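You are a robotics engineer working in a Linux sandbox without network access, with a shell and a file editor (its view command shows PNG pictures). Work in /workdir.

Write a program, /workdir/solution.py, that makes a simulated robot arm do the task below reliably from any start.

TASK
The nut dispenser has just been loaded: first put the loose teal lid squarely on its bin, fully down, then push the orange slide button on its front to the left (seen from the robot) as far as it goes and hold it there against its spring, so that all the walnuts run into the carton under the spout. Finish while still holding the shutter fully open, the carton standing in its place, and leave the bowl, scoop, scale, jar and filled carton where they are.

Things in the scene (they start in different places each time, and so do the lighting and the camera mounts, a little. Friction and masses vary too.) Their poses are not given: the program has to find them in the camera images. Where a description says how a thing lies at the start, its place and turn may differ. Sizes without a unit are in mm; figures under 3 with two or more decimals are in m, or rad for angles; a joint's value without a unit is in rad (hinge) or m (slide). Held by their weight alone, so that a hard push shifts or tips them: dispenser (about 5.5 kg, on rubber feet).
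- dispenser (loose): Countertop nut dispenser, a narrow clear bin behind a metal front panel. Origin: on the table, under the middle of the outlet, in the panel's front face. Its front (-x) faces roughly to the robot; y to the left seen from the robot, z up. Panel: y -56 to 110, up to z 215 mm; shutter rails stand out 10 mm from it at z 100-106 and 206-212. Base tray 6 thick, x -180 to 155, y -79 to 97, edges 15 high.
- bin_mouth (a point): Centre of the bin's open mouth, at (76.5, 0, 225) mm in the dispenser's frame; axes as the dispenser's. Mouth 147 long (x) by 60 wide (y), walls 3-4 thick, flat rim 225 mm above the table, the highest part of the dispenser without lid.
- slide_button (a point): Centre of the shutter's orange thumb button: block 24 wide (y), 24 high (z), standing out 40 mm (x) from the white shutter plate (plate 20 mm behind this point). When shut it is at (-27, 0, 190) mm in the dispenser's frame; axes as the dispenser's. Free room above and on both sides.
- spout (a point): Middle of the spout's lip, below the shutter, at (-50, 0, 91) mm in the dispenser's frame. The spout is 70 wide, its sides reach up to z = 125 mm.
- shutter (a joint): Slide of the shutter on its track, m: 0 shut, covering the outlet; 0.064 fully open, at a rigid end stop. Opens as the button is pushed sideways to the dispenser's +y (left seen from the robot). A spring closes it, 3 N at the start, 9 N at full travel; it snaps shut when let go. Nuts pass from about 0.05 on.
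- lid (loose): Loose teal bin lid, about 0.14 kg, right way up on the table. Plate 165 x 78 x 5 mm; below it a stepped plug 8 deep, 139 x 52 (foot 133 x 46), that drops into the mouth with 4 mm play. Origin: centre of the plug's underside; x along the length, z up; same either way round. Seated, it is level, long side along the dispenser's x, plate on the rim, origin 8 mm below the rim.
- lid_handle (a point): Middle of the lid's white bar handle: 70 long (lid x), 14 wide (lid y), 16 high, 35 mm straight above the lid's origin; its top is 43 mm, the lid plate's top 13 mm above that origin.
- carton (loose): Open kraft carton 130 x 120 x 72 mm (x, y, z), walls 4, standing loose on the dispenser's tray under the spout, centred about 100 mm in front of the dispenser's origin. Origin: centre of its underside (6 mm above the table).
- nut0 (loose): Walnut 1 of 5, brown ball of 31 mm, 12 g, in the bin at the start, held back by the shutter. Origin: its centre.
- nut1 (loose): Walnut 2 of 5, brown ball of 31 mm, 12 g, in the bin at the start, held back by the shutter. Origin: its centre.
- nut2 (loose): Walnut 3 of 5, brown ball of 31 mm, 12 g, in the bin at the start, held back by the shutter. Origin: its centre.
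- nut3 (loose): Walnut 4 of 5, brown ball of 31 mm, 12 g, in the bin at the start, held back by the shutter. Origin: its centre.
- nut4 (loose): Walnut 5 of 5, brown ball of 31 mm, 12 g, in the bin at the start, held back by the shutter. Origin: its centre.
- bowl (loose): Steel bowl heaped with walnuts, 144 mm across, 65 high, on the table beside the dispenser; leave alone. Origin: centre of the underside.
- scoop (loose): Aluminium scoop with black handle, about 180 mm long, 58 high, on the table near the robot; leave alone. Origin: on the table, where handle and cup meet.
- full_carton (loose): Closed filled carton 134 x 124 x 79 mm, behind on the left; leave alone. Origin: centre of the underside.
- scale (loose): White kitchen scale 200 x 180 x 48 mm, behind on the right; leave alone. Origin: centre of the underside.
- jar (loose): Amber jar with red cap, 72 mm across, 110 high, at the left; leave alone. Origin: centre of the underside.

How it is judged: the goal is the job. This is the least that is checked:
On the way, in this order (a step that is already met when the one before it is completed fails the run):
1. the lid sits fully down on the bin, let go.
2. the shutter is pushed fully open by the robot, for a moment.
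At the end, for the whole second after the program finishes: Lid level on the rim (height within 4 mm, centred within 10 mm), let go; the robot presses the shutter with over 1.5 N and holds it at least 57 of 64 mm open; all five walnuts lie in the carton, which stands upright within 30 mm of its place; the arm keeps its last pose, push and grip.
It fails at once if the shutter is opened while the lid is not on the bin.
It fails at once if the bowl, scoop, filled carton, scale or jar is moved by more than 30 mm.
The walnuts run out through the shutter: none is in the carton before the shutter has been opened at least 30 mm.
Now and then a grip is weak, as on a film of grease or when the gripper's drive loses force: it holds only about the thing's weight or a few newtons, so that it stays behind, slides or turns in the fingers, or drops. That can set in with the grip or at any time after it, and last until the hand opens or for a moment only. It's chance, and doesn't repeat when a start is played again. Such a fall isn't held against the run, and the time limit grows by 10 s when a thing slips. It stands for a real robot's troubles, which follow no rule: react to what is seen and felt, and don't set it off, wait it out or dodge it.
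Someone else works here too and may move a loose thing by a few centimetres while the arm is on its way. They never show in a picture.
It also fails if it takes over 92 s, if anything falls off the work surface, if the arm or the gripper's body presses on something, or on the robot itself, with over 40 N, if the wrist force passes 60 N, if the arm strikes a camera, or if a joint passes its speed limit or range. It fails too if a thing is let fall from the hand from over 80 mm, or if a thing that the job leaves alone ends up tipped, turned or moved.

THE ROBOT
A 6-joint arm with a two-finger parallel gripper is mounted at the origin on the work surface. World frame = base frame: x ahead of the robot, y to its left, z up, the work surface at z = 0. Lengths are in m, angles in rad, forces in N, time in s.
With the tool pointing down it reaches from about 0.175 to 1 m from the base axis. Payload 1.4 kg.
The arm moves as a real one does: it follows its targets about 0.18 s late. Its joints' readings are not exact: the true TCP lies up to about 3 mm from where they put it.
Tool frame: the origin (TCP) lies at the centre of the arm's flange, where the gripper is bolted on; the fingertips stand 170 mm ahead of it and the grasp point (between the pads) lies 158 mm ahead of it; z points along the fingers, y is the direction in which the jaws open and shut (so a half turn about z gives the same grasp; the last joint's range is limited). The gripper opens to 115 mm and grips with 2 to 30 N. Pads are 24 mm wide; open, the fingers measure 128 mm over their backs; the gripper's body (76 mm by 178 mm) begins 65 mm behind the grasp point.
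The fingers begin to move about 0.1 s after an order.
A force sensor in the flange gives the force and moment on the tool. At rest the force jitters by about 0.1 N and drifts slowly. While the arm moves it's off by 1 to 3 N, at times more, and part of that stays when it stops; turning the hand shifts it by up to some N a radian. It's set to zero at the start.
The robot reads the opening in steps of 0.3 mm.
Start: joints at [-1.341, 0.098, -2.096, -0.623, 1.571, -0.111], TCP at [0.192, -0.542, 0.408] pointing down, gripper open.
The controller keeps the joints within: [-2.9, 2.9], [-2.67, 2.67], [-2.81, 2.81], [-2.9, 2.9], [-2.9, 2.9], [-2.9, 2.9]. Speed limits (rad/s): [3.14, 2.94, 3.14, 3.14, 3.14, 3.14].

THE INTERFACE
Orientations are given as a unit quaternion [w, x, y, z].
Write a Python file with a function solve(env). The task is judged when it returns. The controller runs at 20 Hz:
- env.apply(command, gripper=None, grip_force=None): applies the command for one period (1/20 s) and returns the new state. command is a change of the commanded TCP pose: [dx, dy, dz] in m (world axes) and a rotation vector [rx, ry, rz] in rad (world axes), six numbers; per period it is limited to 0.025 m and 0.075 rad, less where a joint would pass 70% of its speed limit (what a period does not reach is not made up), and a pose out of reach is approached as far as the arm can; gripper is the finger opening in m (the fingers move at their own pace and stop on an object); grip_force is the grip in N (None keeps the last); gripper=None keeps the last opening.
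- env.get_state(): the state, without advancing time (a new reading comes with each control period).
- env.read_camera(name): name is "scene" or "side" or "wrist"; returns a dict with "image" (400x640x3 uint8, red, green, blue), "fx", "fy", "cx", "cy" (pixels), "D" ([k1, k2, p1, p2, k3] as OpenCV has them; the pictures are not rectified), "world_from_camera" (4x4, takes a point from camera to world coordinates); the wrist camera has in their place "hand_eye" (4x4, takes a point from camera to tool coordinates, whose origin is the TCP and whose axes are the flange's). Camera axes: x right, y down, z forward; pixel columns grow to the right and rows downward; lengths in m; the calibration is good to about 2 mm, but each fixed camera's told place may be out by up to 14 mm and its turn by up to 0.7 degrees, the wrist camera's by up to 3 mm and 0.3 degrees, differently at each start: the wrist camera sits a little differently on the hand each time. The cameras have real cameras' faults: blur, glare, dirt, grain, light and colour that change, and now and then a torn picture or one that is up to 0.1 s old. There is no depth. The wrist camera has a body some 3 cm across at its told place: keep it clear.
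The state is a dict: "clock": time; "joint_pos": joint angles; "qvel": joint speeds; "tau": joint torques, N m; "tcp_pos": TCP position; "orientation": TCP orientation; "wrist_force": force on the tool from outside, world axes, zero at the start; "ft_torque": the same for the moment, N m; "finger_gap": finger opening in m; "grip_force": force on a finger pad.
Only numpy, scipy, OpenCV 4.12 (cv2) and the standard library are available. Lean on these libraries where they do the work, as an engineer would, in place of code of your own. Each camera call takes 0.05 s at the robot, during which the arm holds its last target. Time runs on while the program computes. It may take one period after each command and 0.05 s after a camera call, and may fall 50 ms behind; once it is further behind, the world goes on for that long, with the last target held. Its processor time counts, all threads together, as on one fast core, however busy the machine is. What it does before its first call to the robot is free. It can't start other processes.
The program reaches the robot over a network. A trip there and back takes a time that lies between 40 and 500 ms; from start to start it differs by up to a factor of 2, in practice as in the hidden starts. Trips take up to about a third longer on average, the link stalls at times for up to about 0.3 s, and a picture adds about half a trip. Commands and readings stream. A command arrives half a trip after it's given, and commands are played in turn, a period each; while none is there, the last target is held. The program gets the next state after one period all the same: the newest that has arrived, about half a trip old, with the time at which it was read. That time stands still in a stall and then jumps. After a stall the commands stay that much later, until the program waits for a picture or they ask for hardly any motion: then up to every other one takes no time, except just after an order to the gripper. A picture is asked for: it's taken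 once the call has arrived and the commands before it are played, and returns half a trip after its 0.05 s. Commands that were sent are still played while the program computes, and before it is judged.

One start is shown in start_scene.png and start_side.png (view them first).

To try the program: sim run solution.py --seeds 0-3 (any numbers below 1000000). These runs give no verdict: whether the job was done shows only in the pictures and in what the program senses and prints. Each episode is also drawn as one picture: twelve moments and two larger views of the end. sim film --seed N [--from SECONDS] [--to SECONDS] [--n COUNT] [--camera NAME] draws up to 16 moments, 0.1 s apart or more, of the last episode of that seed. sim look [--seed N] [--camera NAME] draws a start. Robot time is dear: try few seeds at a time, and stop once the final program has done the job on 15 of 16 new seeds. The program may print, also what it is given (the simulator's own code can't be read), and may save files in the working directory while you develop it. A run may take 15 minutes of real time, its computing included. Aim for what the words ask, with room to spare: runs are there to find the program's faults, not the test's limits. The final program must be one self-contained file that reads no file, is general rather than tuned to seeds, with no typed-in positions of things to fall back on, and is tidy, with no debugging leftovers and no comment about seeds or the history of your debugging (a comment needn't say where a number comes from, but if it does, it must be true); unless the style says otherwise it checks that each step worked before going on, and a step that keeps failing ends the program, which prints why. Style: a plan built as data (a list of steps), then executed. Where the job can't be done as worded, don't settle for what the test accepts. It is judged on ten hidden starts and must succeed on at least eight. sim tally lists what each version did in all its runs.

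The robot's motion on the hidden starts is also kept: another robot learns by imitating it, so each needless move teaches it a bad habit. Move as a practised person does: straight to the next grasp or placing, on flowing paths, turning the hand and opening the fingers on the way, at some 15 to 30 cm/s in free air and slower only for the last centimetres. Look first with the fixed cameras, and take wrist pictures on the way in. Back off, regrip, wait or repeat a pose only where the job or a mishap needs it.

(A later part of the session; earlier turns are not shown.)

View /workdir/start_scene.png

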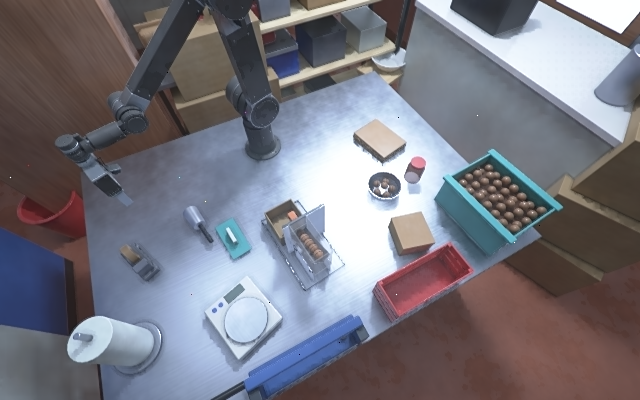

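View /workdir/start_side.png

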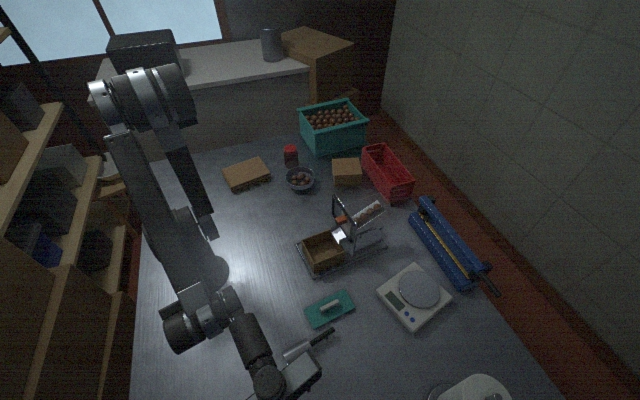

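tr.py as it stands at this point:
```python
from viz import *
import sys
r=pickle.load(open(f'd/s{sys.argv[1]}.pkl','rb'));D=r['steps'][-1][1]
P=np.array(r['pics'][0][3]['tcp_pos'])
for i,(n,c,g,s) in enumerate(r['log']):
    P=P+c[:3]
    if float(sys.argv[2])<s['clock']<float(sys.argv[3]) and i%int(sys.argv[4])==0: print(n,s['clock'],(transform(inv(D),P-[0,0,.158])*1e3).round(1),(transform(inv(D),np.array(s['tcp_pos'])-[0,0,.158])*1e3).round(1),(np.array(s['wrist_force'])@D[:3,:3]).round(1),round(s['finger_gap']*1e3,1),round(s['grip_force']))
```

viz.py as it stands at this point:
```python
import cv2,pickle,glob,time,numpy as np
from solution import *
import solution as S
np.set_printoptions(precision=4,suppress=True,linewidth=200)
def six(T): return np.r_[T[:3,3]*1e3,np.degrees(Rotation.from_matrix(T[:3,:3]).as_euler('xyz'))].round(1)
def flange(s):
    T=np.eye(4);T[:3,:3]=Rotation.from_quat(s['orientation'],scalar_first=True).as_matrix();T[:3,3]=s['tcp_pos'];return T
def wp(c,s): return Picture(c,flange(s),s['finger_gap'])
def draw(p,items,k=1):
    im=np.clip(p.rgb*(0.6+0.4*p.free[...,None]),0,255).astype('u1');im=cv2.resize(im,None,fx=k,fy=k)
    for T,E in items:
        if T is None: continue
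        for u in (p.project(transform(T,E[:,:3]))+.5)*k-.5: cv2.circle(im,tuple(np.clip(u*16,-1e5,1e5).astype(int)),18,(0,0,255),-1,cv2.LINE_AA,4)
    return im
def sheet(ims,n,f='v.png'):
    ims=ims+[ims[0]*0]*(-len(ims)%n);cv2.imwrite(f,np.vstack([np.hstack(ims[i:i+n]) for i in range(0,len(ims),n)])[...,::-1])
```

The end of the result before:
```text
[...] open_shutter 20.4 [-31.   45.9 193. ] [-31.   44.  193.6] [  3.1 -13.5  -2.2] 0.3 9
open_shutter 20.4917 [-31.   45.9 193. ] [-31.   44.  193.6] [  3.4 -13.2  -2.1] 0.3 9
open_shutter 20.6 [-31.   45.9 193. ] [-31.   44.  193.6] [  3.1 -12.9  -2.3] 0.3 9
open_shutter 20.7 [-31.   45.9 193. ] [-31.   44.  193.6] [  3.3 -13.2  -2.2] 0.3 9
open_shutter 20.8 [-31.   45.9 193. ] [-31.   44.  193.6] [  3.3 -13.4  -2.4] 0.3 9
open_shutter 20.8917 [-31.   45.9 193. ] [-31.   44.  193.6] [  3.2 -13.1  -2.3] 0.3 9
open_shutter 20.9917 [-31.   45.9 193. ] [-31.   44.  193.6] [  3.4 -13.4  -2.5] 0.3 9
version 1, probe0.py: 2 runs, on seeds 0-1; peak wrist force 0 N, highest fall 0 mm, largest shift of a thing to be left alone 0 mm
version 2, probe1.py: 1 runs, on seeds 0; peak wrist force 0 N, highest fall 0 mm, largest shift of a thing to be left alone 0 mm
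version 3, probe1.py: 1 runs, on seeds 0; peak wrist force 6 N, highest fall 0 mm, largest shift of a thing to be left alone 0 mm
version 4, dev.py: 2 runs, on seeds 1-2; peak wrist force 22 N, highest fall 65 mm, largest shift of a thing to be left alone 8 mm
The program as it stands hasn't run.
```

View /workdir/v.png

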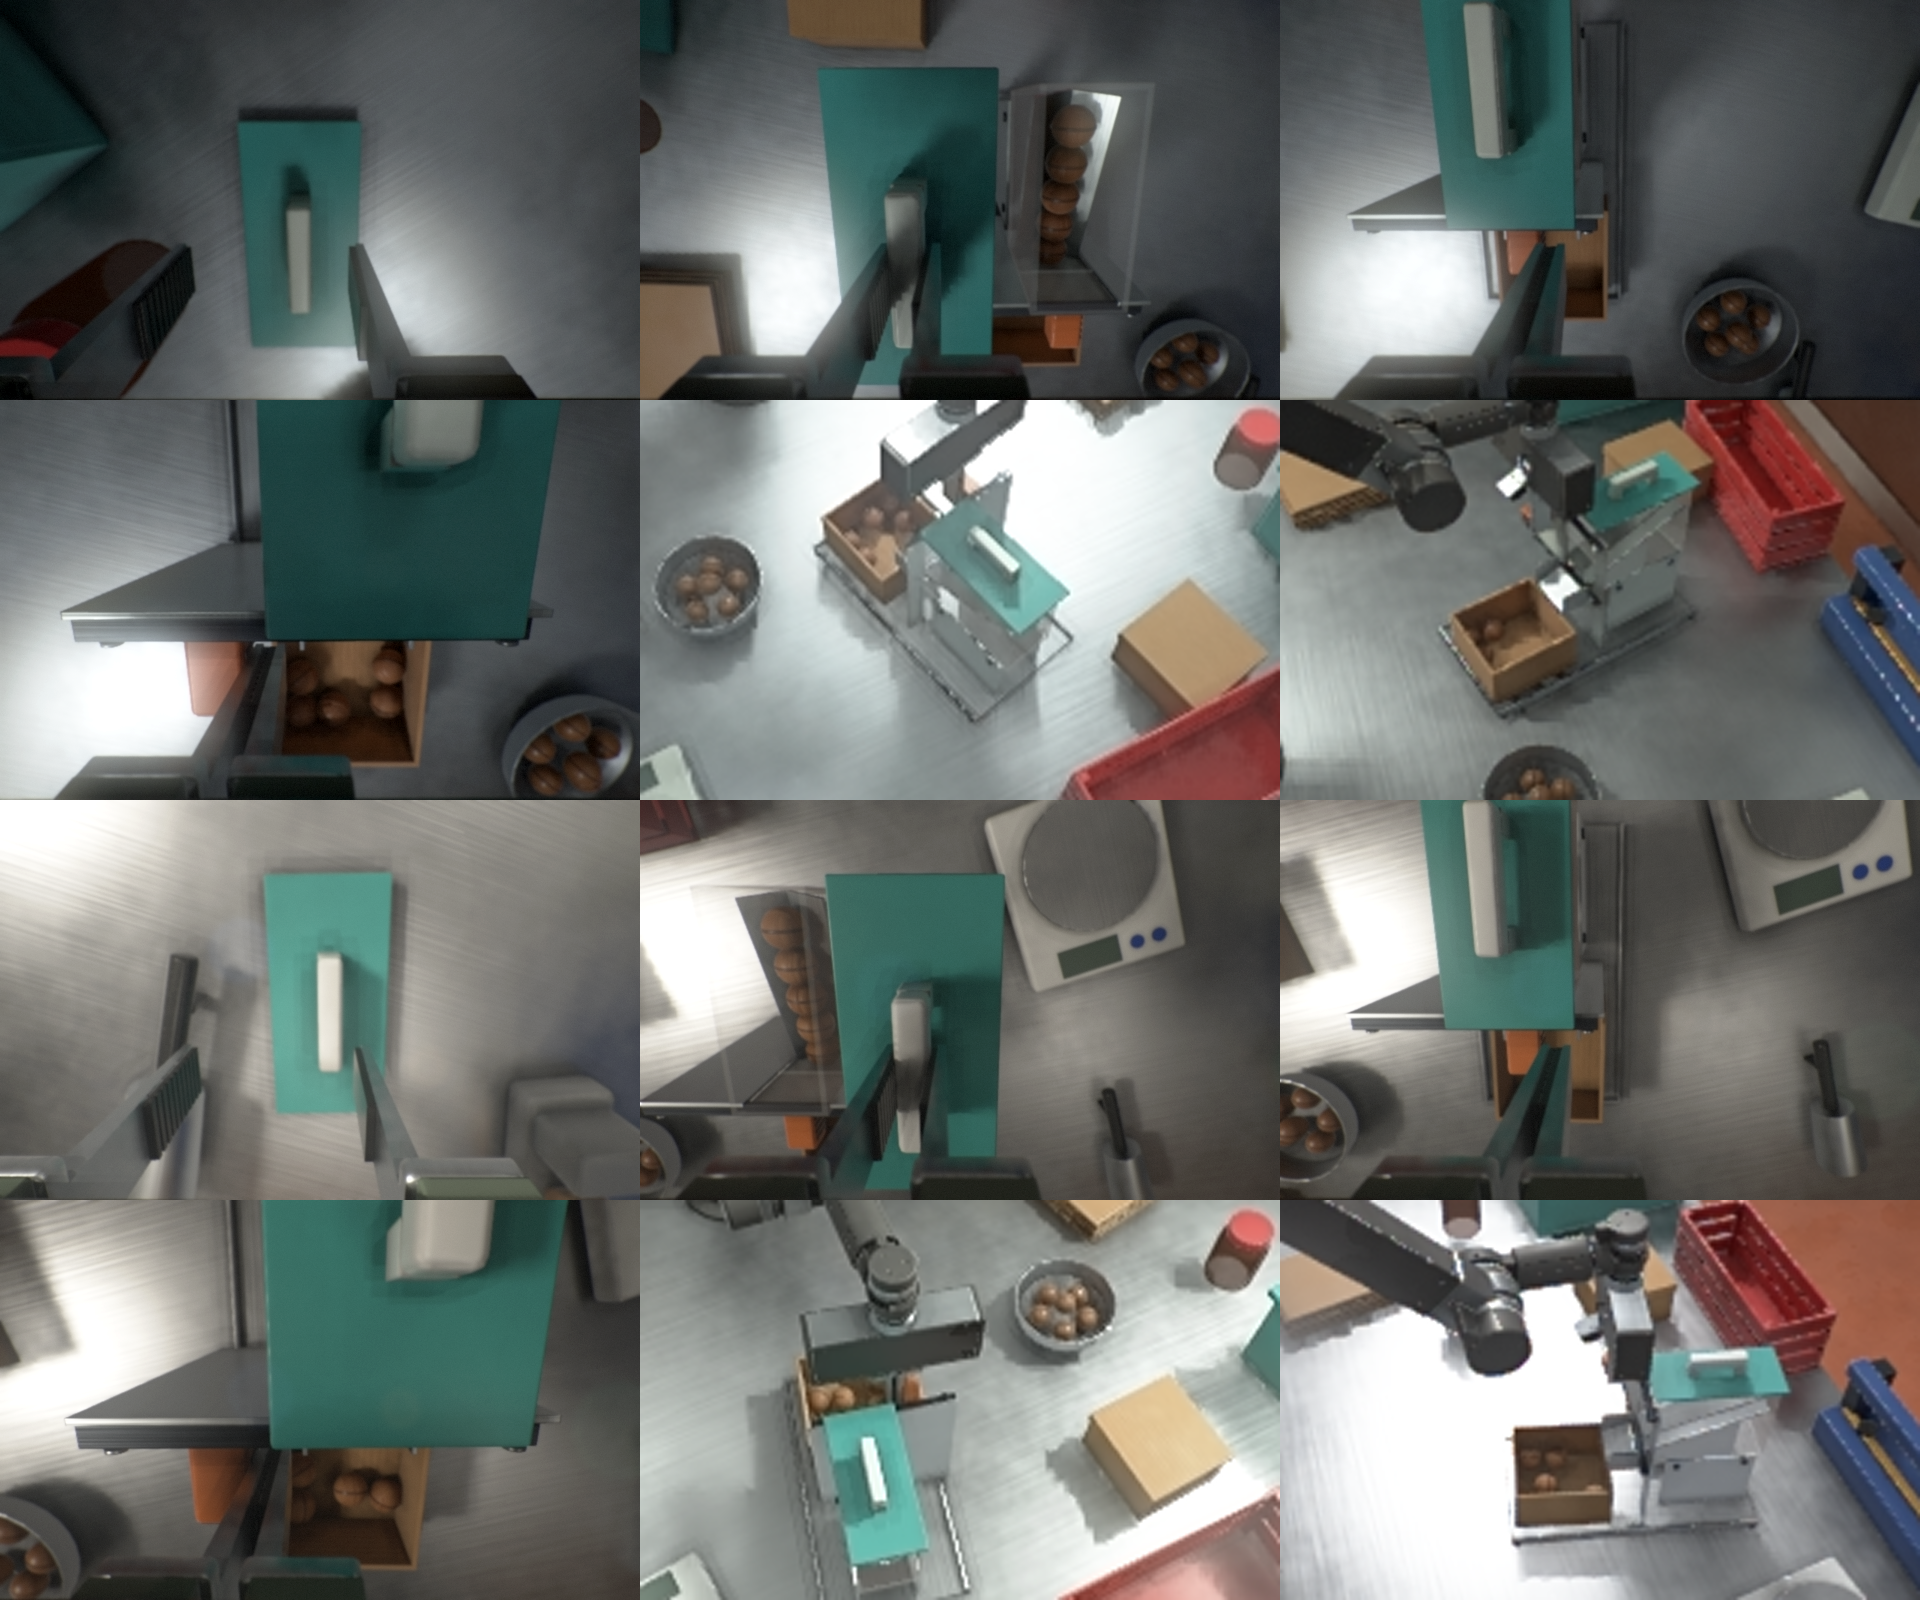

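```bash
cd /workdir; python3 tr.py 2 14.6 18 3; python3 -c "
from viz import *
ims=[]
for s in (1,2):
    r=pickle.load(open(f'd/s{s}.pkl','rb'));P=r['pics']
    for a,b in ((0,-2),(1,-1)):
        A,B=[cv2.cvtColor(P[i][2]['image'][120:360,150:470],cv2.COLOR_RGB2GRAY) for i in(a,b)]
        ims.append(cv2.resize(np.dstack([A,B,B]),None,fx=3,fy=3,interpolation=2))
    D=r['steps'][3][1]
    for i in (4,5):
        p=wp(*P[i][2:]);l=fit_edges(p,D@SEAT,LID_EDGES,LID_PIVOT,LID_LOOSE,(20,10,5));p.hide(transform(l.pose,PLATE_CORNERS*1.03));d=fit_dispenser(p,D,FRONT_EDGES)
        print(six(inv(D@SEAT)@l.pose),l.score,six(inv(D)@d.pose),d.score)
sheet(ims,2)"
```

View /workdir/v.png

```text
open_shutter 14.7167 [-30.9  11.8 193. ] [-31.1 -17.5 193.6] [-2.2 -3.   0.9] 0.3 2
open_shutter 14.8667 [-30.9  23.6 193. ] [-31.1  -5.8 193.6] [-3.3 -4.3  2.4] 0.3 3
open_shutter 15.0167 [-30.9  32.1 193. ] [-31.    6.  193.6] [-4.1 -6.2  2.5] 0.3 3
open_shutter 15.1667 [-30.9  37.5 193. ] [-31.   17.7 193.6] [-4.2 -6.3  2.2] 0.3 4
open_shutter 15.3167 [-30.9  40.2 193. ] [-30.9  27.5 193.5] [-4.  -6.8  3.6] 0.3 4
open_shutter 15.4667 [-30.9  40.8 193. ] [-30.9  34.2 193.5] [-3.4 -7.8  3.8] 0.3 4
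open_shutter 15.6083 [-30.9  41.4 193. ] [-30.9  38.  193.5] [-3.5 -7.9  3.2] 0.3 5
open_shutter 15.7583 [-30.9  42.3 193. ] [-30.9  39.6 193.5] [-1.6 -8.   1.3] 0.3 5
open_shutter 15.9 [-30.9  43.2 193. ] [-30.8  40.1 193.5] [-0.9 -7.6  0.6] 0.3 5
open_shutter 16.0583 [-30.9  44.1 193. ] [-30.8  40.9 193.5] [-1.1 -8.1  1.3] 0.3 5
open_shutter 16.2167 [-30.9  45.  193. ] [-30.8  41.8 193.5] [-0.6 -8.6  1.2] 0.3 5
open_shutter 16.3667 [-30.9  45.9 193. ] [-30.8  42.7 193.5] [-0.4 -8.6  0.9] 0.3 5
open_shutter 16.5083 [-30.9  46.8 193. ] [-30.8  43.6 193.5] [-0.2 -8.6  0.7] 0.3 5
open_shutter 16.6583 [-30.9  47.7 193. ] [-30.8  44.5 193.5] [-0.3 -8.3  0.6] 0.3 5
open_shutter 16.7917 [-30.9  48.6 193. ] [-30.8  45.2 193.5] [-0.5 -9.2  0.4] 0.3 5
open_shutter 16.9667 [-30.9  49.5 193. ] [-30.8  45.9 193.5] [ -1.9 -13.    2.2] 0.3 7
open_shutter 17.1 [-30.9  49.8 193. ] [-30.7  46.1 193.4] [ -2.9 -14.1   2.7] 0.3 7
open_shutter 17.2667 [-30.9  49.8 193. ] [-30.7  46.4 193.4] [ -3.7 -16.4   3.4] 0.3 9
open_shutter 17.4083 [-30.9  49.8 193. ] [-30.7  46.8 193.4] [ -5.3 -18.6   4.7] 0.3 10
open_shutter 17.5667 [-30.9  49.8 193. ] [-30.7  47.  193.4] [ -5.5 -20.1   5.1] 0.3 10
open_shutter 17.7083 [-30.9  49.8 193. ] [-30.7  47.  193.4] [ -5.2 -20.5   5.1] 0.3 10
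open_shutter 17.8667 [-30.9  49.8 193. ] [-30.7  47.  193.4] [ -5.2 -19.8   5.2] 0.3 10
[ 1.7  1.7 -1.3 -0.2  0.1  0. ] 0.9846153846153847 [-2.3  1.3 -1.9  0.  -0.   0.1] 1.0
[ 2.8  2.2 -0.2  0.8  0.2 -0.1] 1.0 [-2.   3.  -1.2 -0.   0.1  0. ] 0.7547169811320755
[ 3.8  0.7 -1.1 -0.1  0.5 -0.1] 0.9384615384615385 [-0.3 -0.2 -1.8 -0.   0.   0.1] 1.0
[ 4.9  0.6  0.3  0.3  0.8 -0.1] 0.9714285714285714 [-1.6  4.1 -4.1 -0.   0.4  0.5] 0.7924528301886793
```

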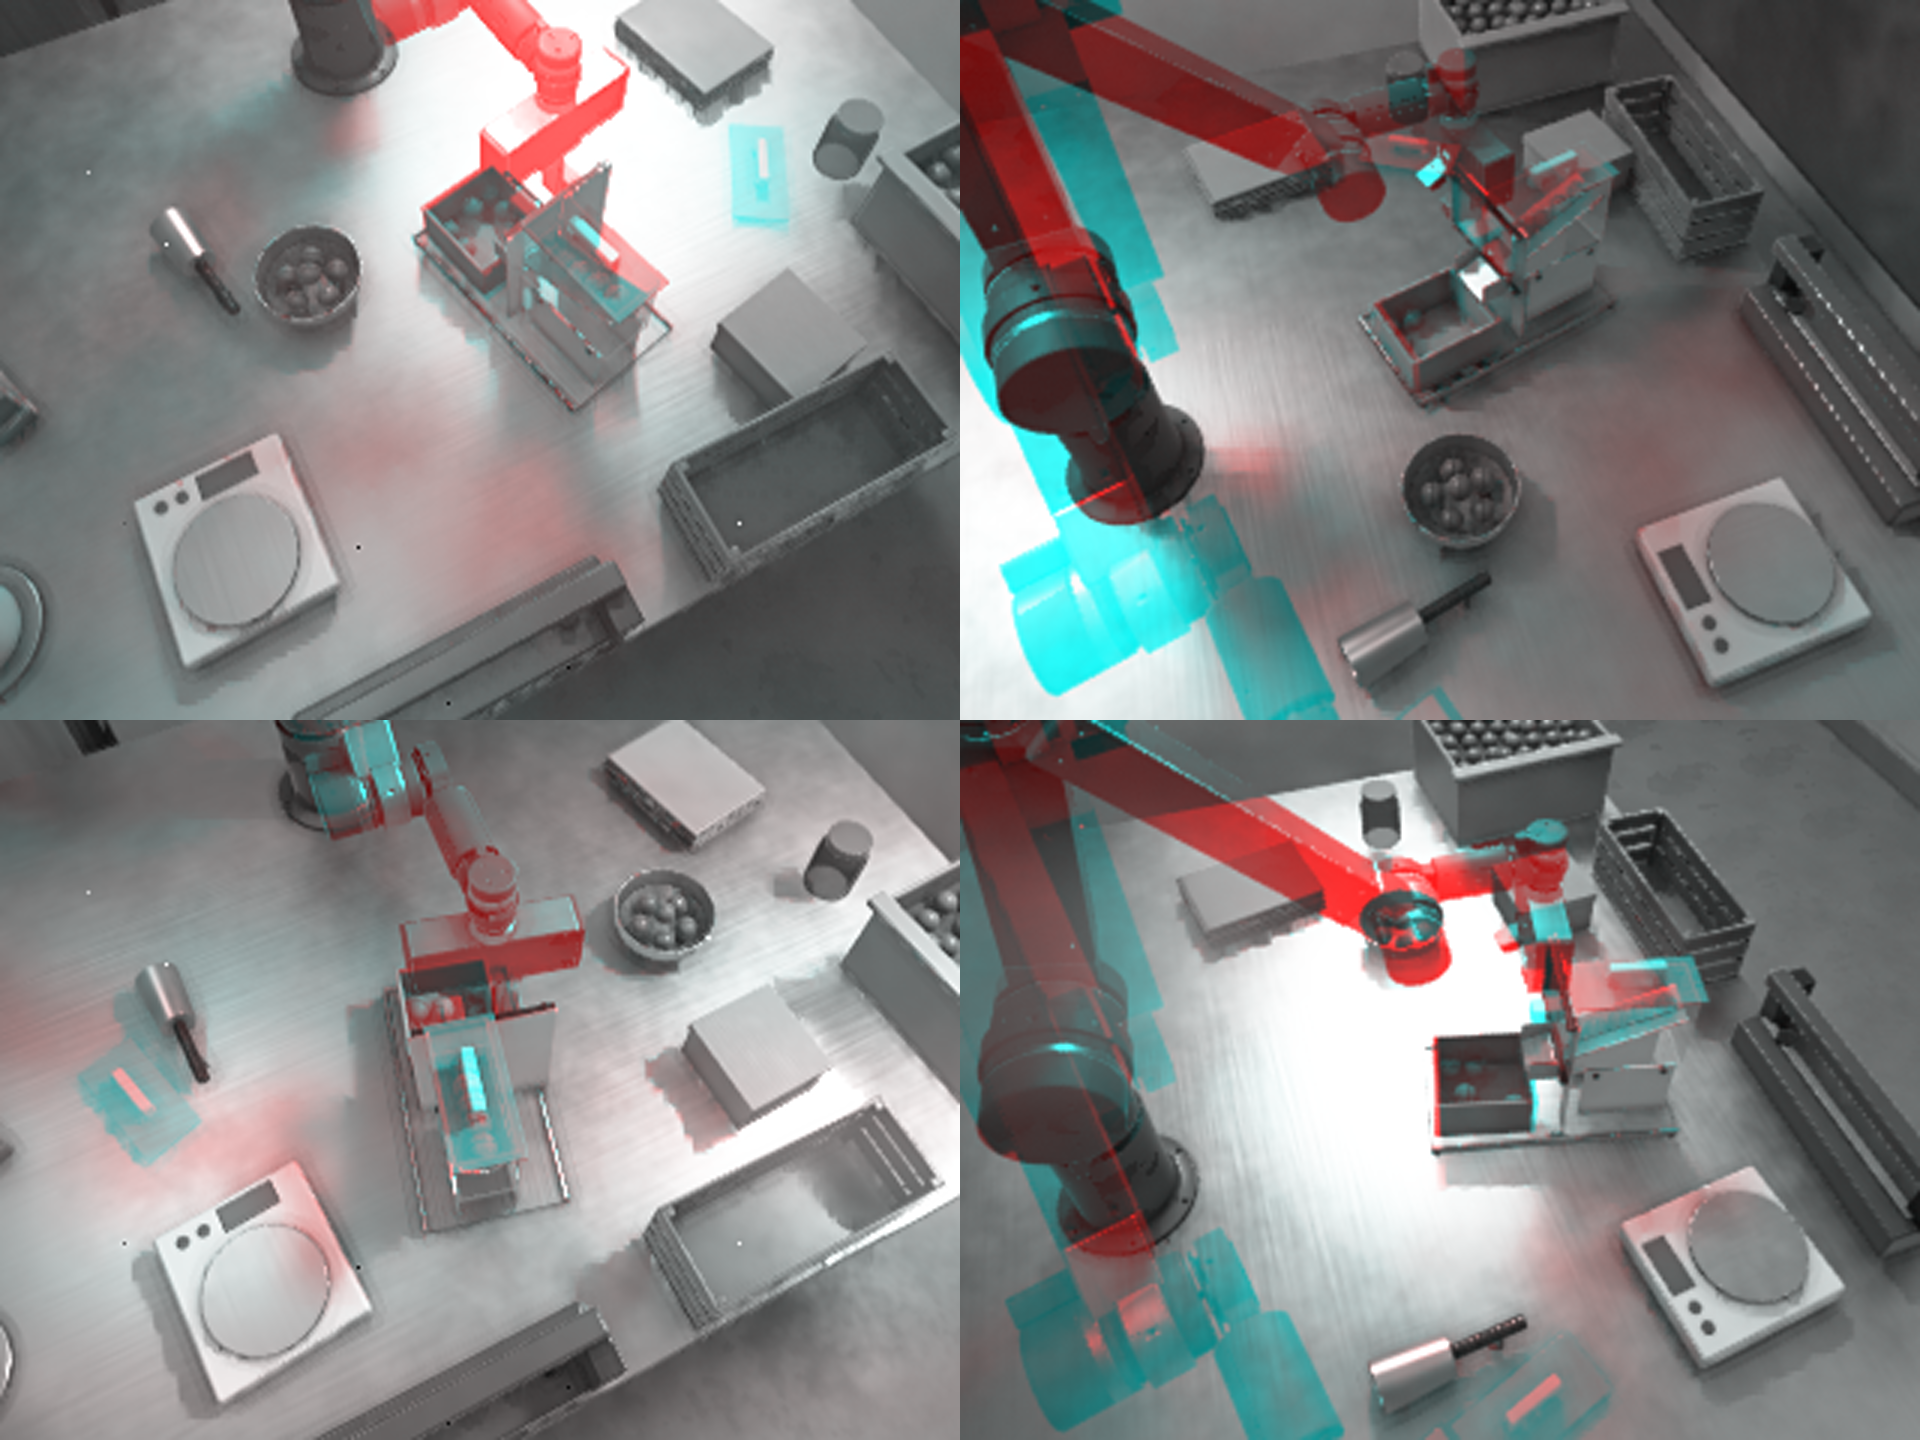

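```bash
cd /workdir; cat > t2.py <<'E'
from viz import *
ims=[]
for s in (1,2):
    r=pickle.load(open(f'd/s{s}.pkl','rb'));P=r['pics'];D=r['steps'][3][1];LH=r['steps'][3][3]
    st=[x[3] for x in r['log'] if x[0]=='seat_lid' and x[3]['finger_gap']<.015]
    print('in hand',six(LH),'placed',six(inv(D@SEAT)@flange(st[-1])@Arm.FLANGE_TO_HAND@LH))
    for i in (2,3):
        p=wp(*P[i][2:]);L=[c[3][0] for c in r['calls'] if c[1]==i and 'lid' in c[0]][0]
        # residual of each side in mm
        for sl in (np.s_[:13],np.s_[13:41],np.s_[41:54],np.s_[54:82]):
            e=np.repeat(LID_EDGES[sl],3,0);q=edge_profiles(p,L,e,LID_PIVOT,8)
            if q: m=q[0].mean(0)**4;print('  ',i,e[0,6:9],round((m@np.arange(-8,9))/m.sum(),2),end='')
        print()
    p=wp(*P[3][2:]);E=np.r_[FRONT_EDGES,BIN_EDGES,nut_edges((inv(D)@p.camera)[:3,3])];p.free[:]=1
    x=330 if s==1 else 20
    ims.append(draw(p,[(D,E)],3)[180:1080,x*3:x*3+600])
    p=wp(*P[4][2:]);p.free[:]=1;ims.append(draw(p,[(D,FRONT_EDGES),(D@SEAT,LID_EDGES)],4)[250:1150,220:1400])
cv2.imwrite('v.png',np.vstack([np.hstack(ims[:2]),np.hstack(ims[2:])])[...,::-1])
E
python3 t2.py
```

View /workdir/v.png

```text
in hand [  1.7   2.3 -37.6   0.   -0.1   0.1] placed [ 3.5  0.7 -1.3 -0.1 -0.7  0. ]
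   2 [-1. -0. -0.] 0.1   2 [-0. -1. -0.] 0.09   2 [ 1. -0. -0.] -0.2   2 [-0.  1. -0.] 0.25
   3 [-1. -0. -0.] 0.05   3 [-0. -1. -0.] -0.04   3 [-0.  1. -0.] 0.04
in hand [ -0.8  -0.1 -37.8   0.    0.3  -0.2] placed [ 5.6  0.1 -0.6  0.  -0.7  0. ]
   2 [-1. -0. -0.] 0.02   2 [-0. -1. -0.] 0.08   2 [ 1. -0. -0.] -0.16   2 [-0.  1. -0.] 0.04
   3 [-1. -0. -0.] -0.06   3 [-0. -1. -0.] 0.07   3 [-0.  1. -0.] -0.02
```

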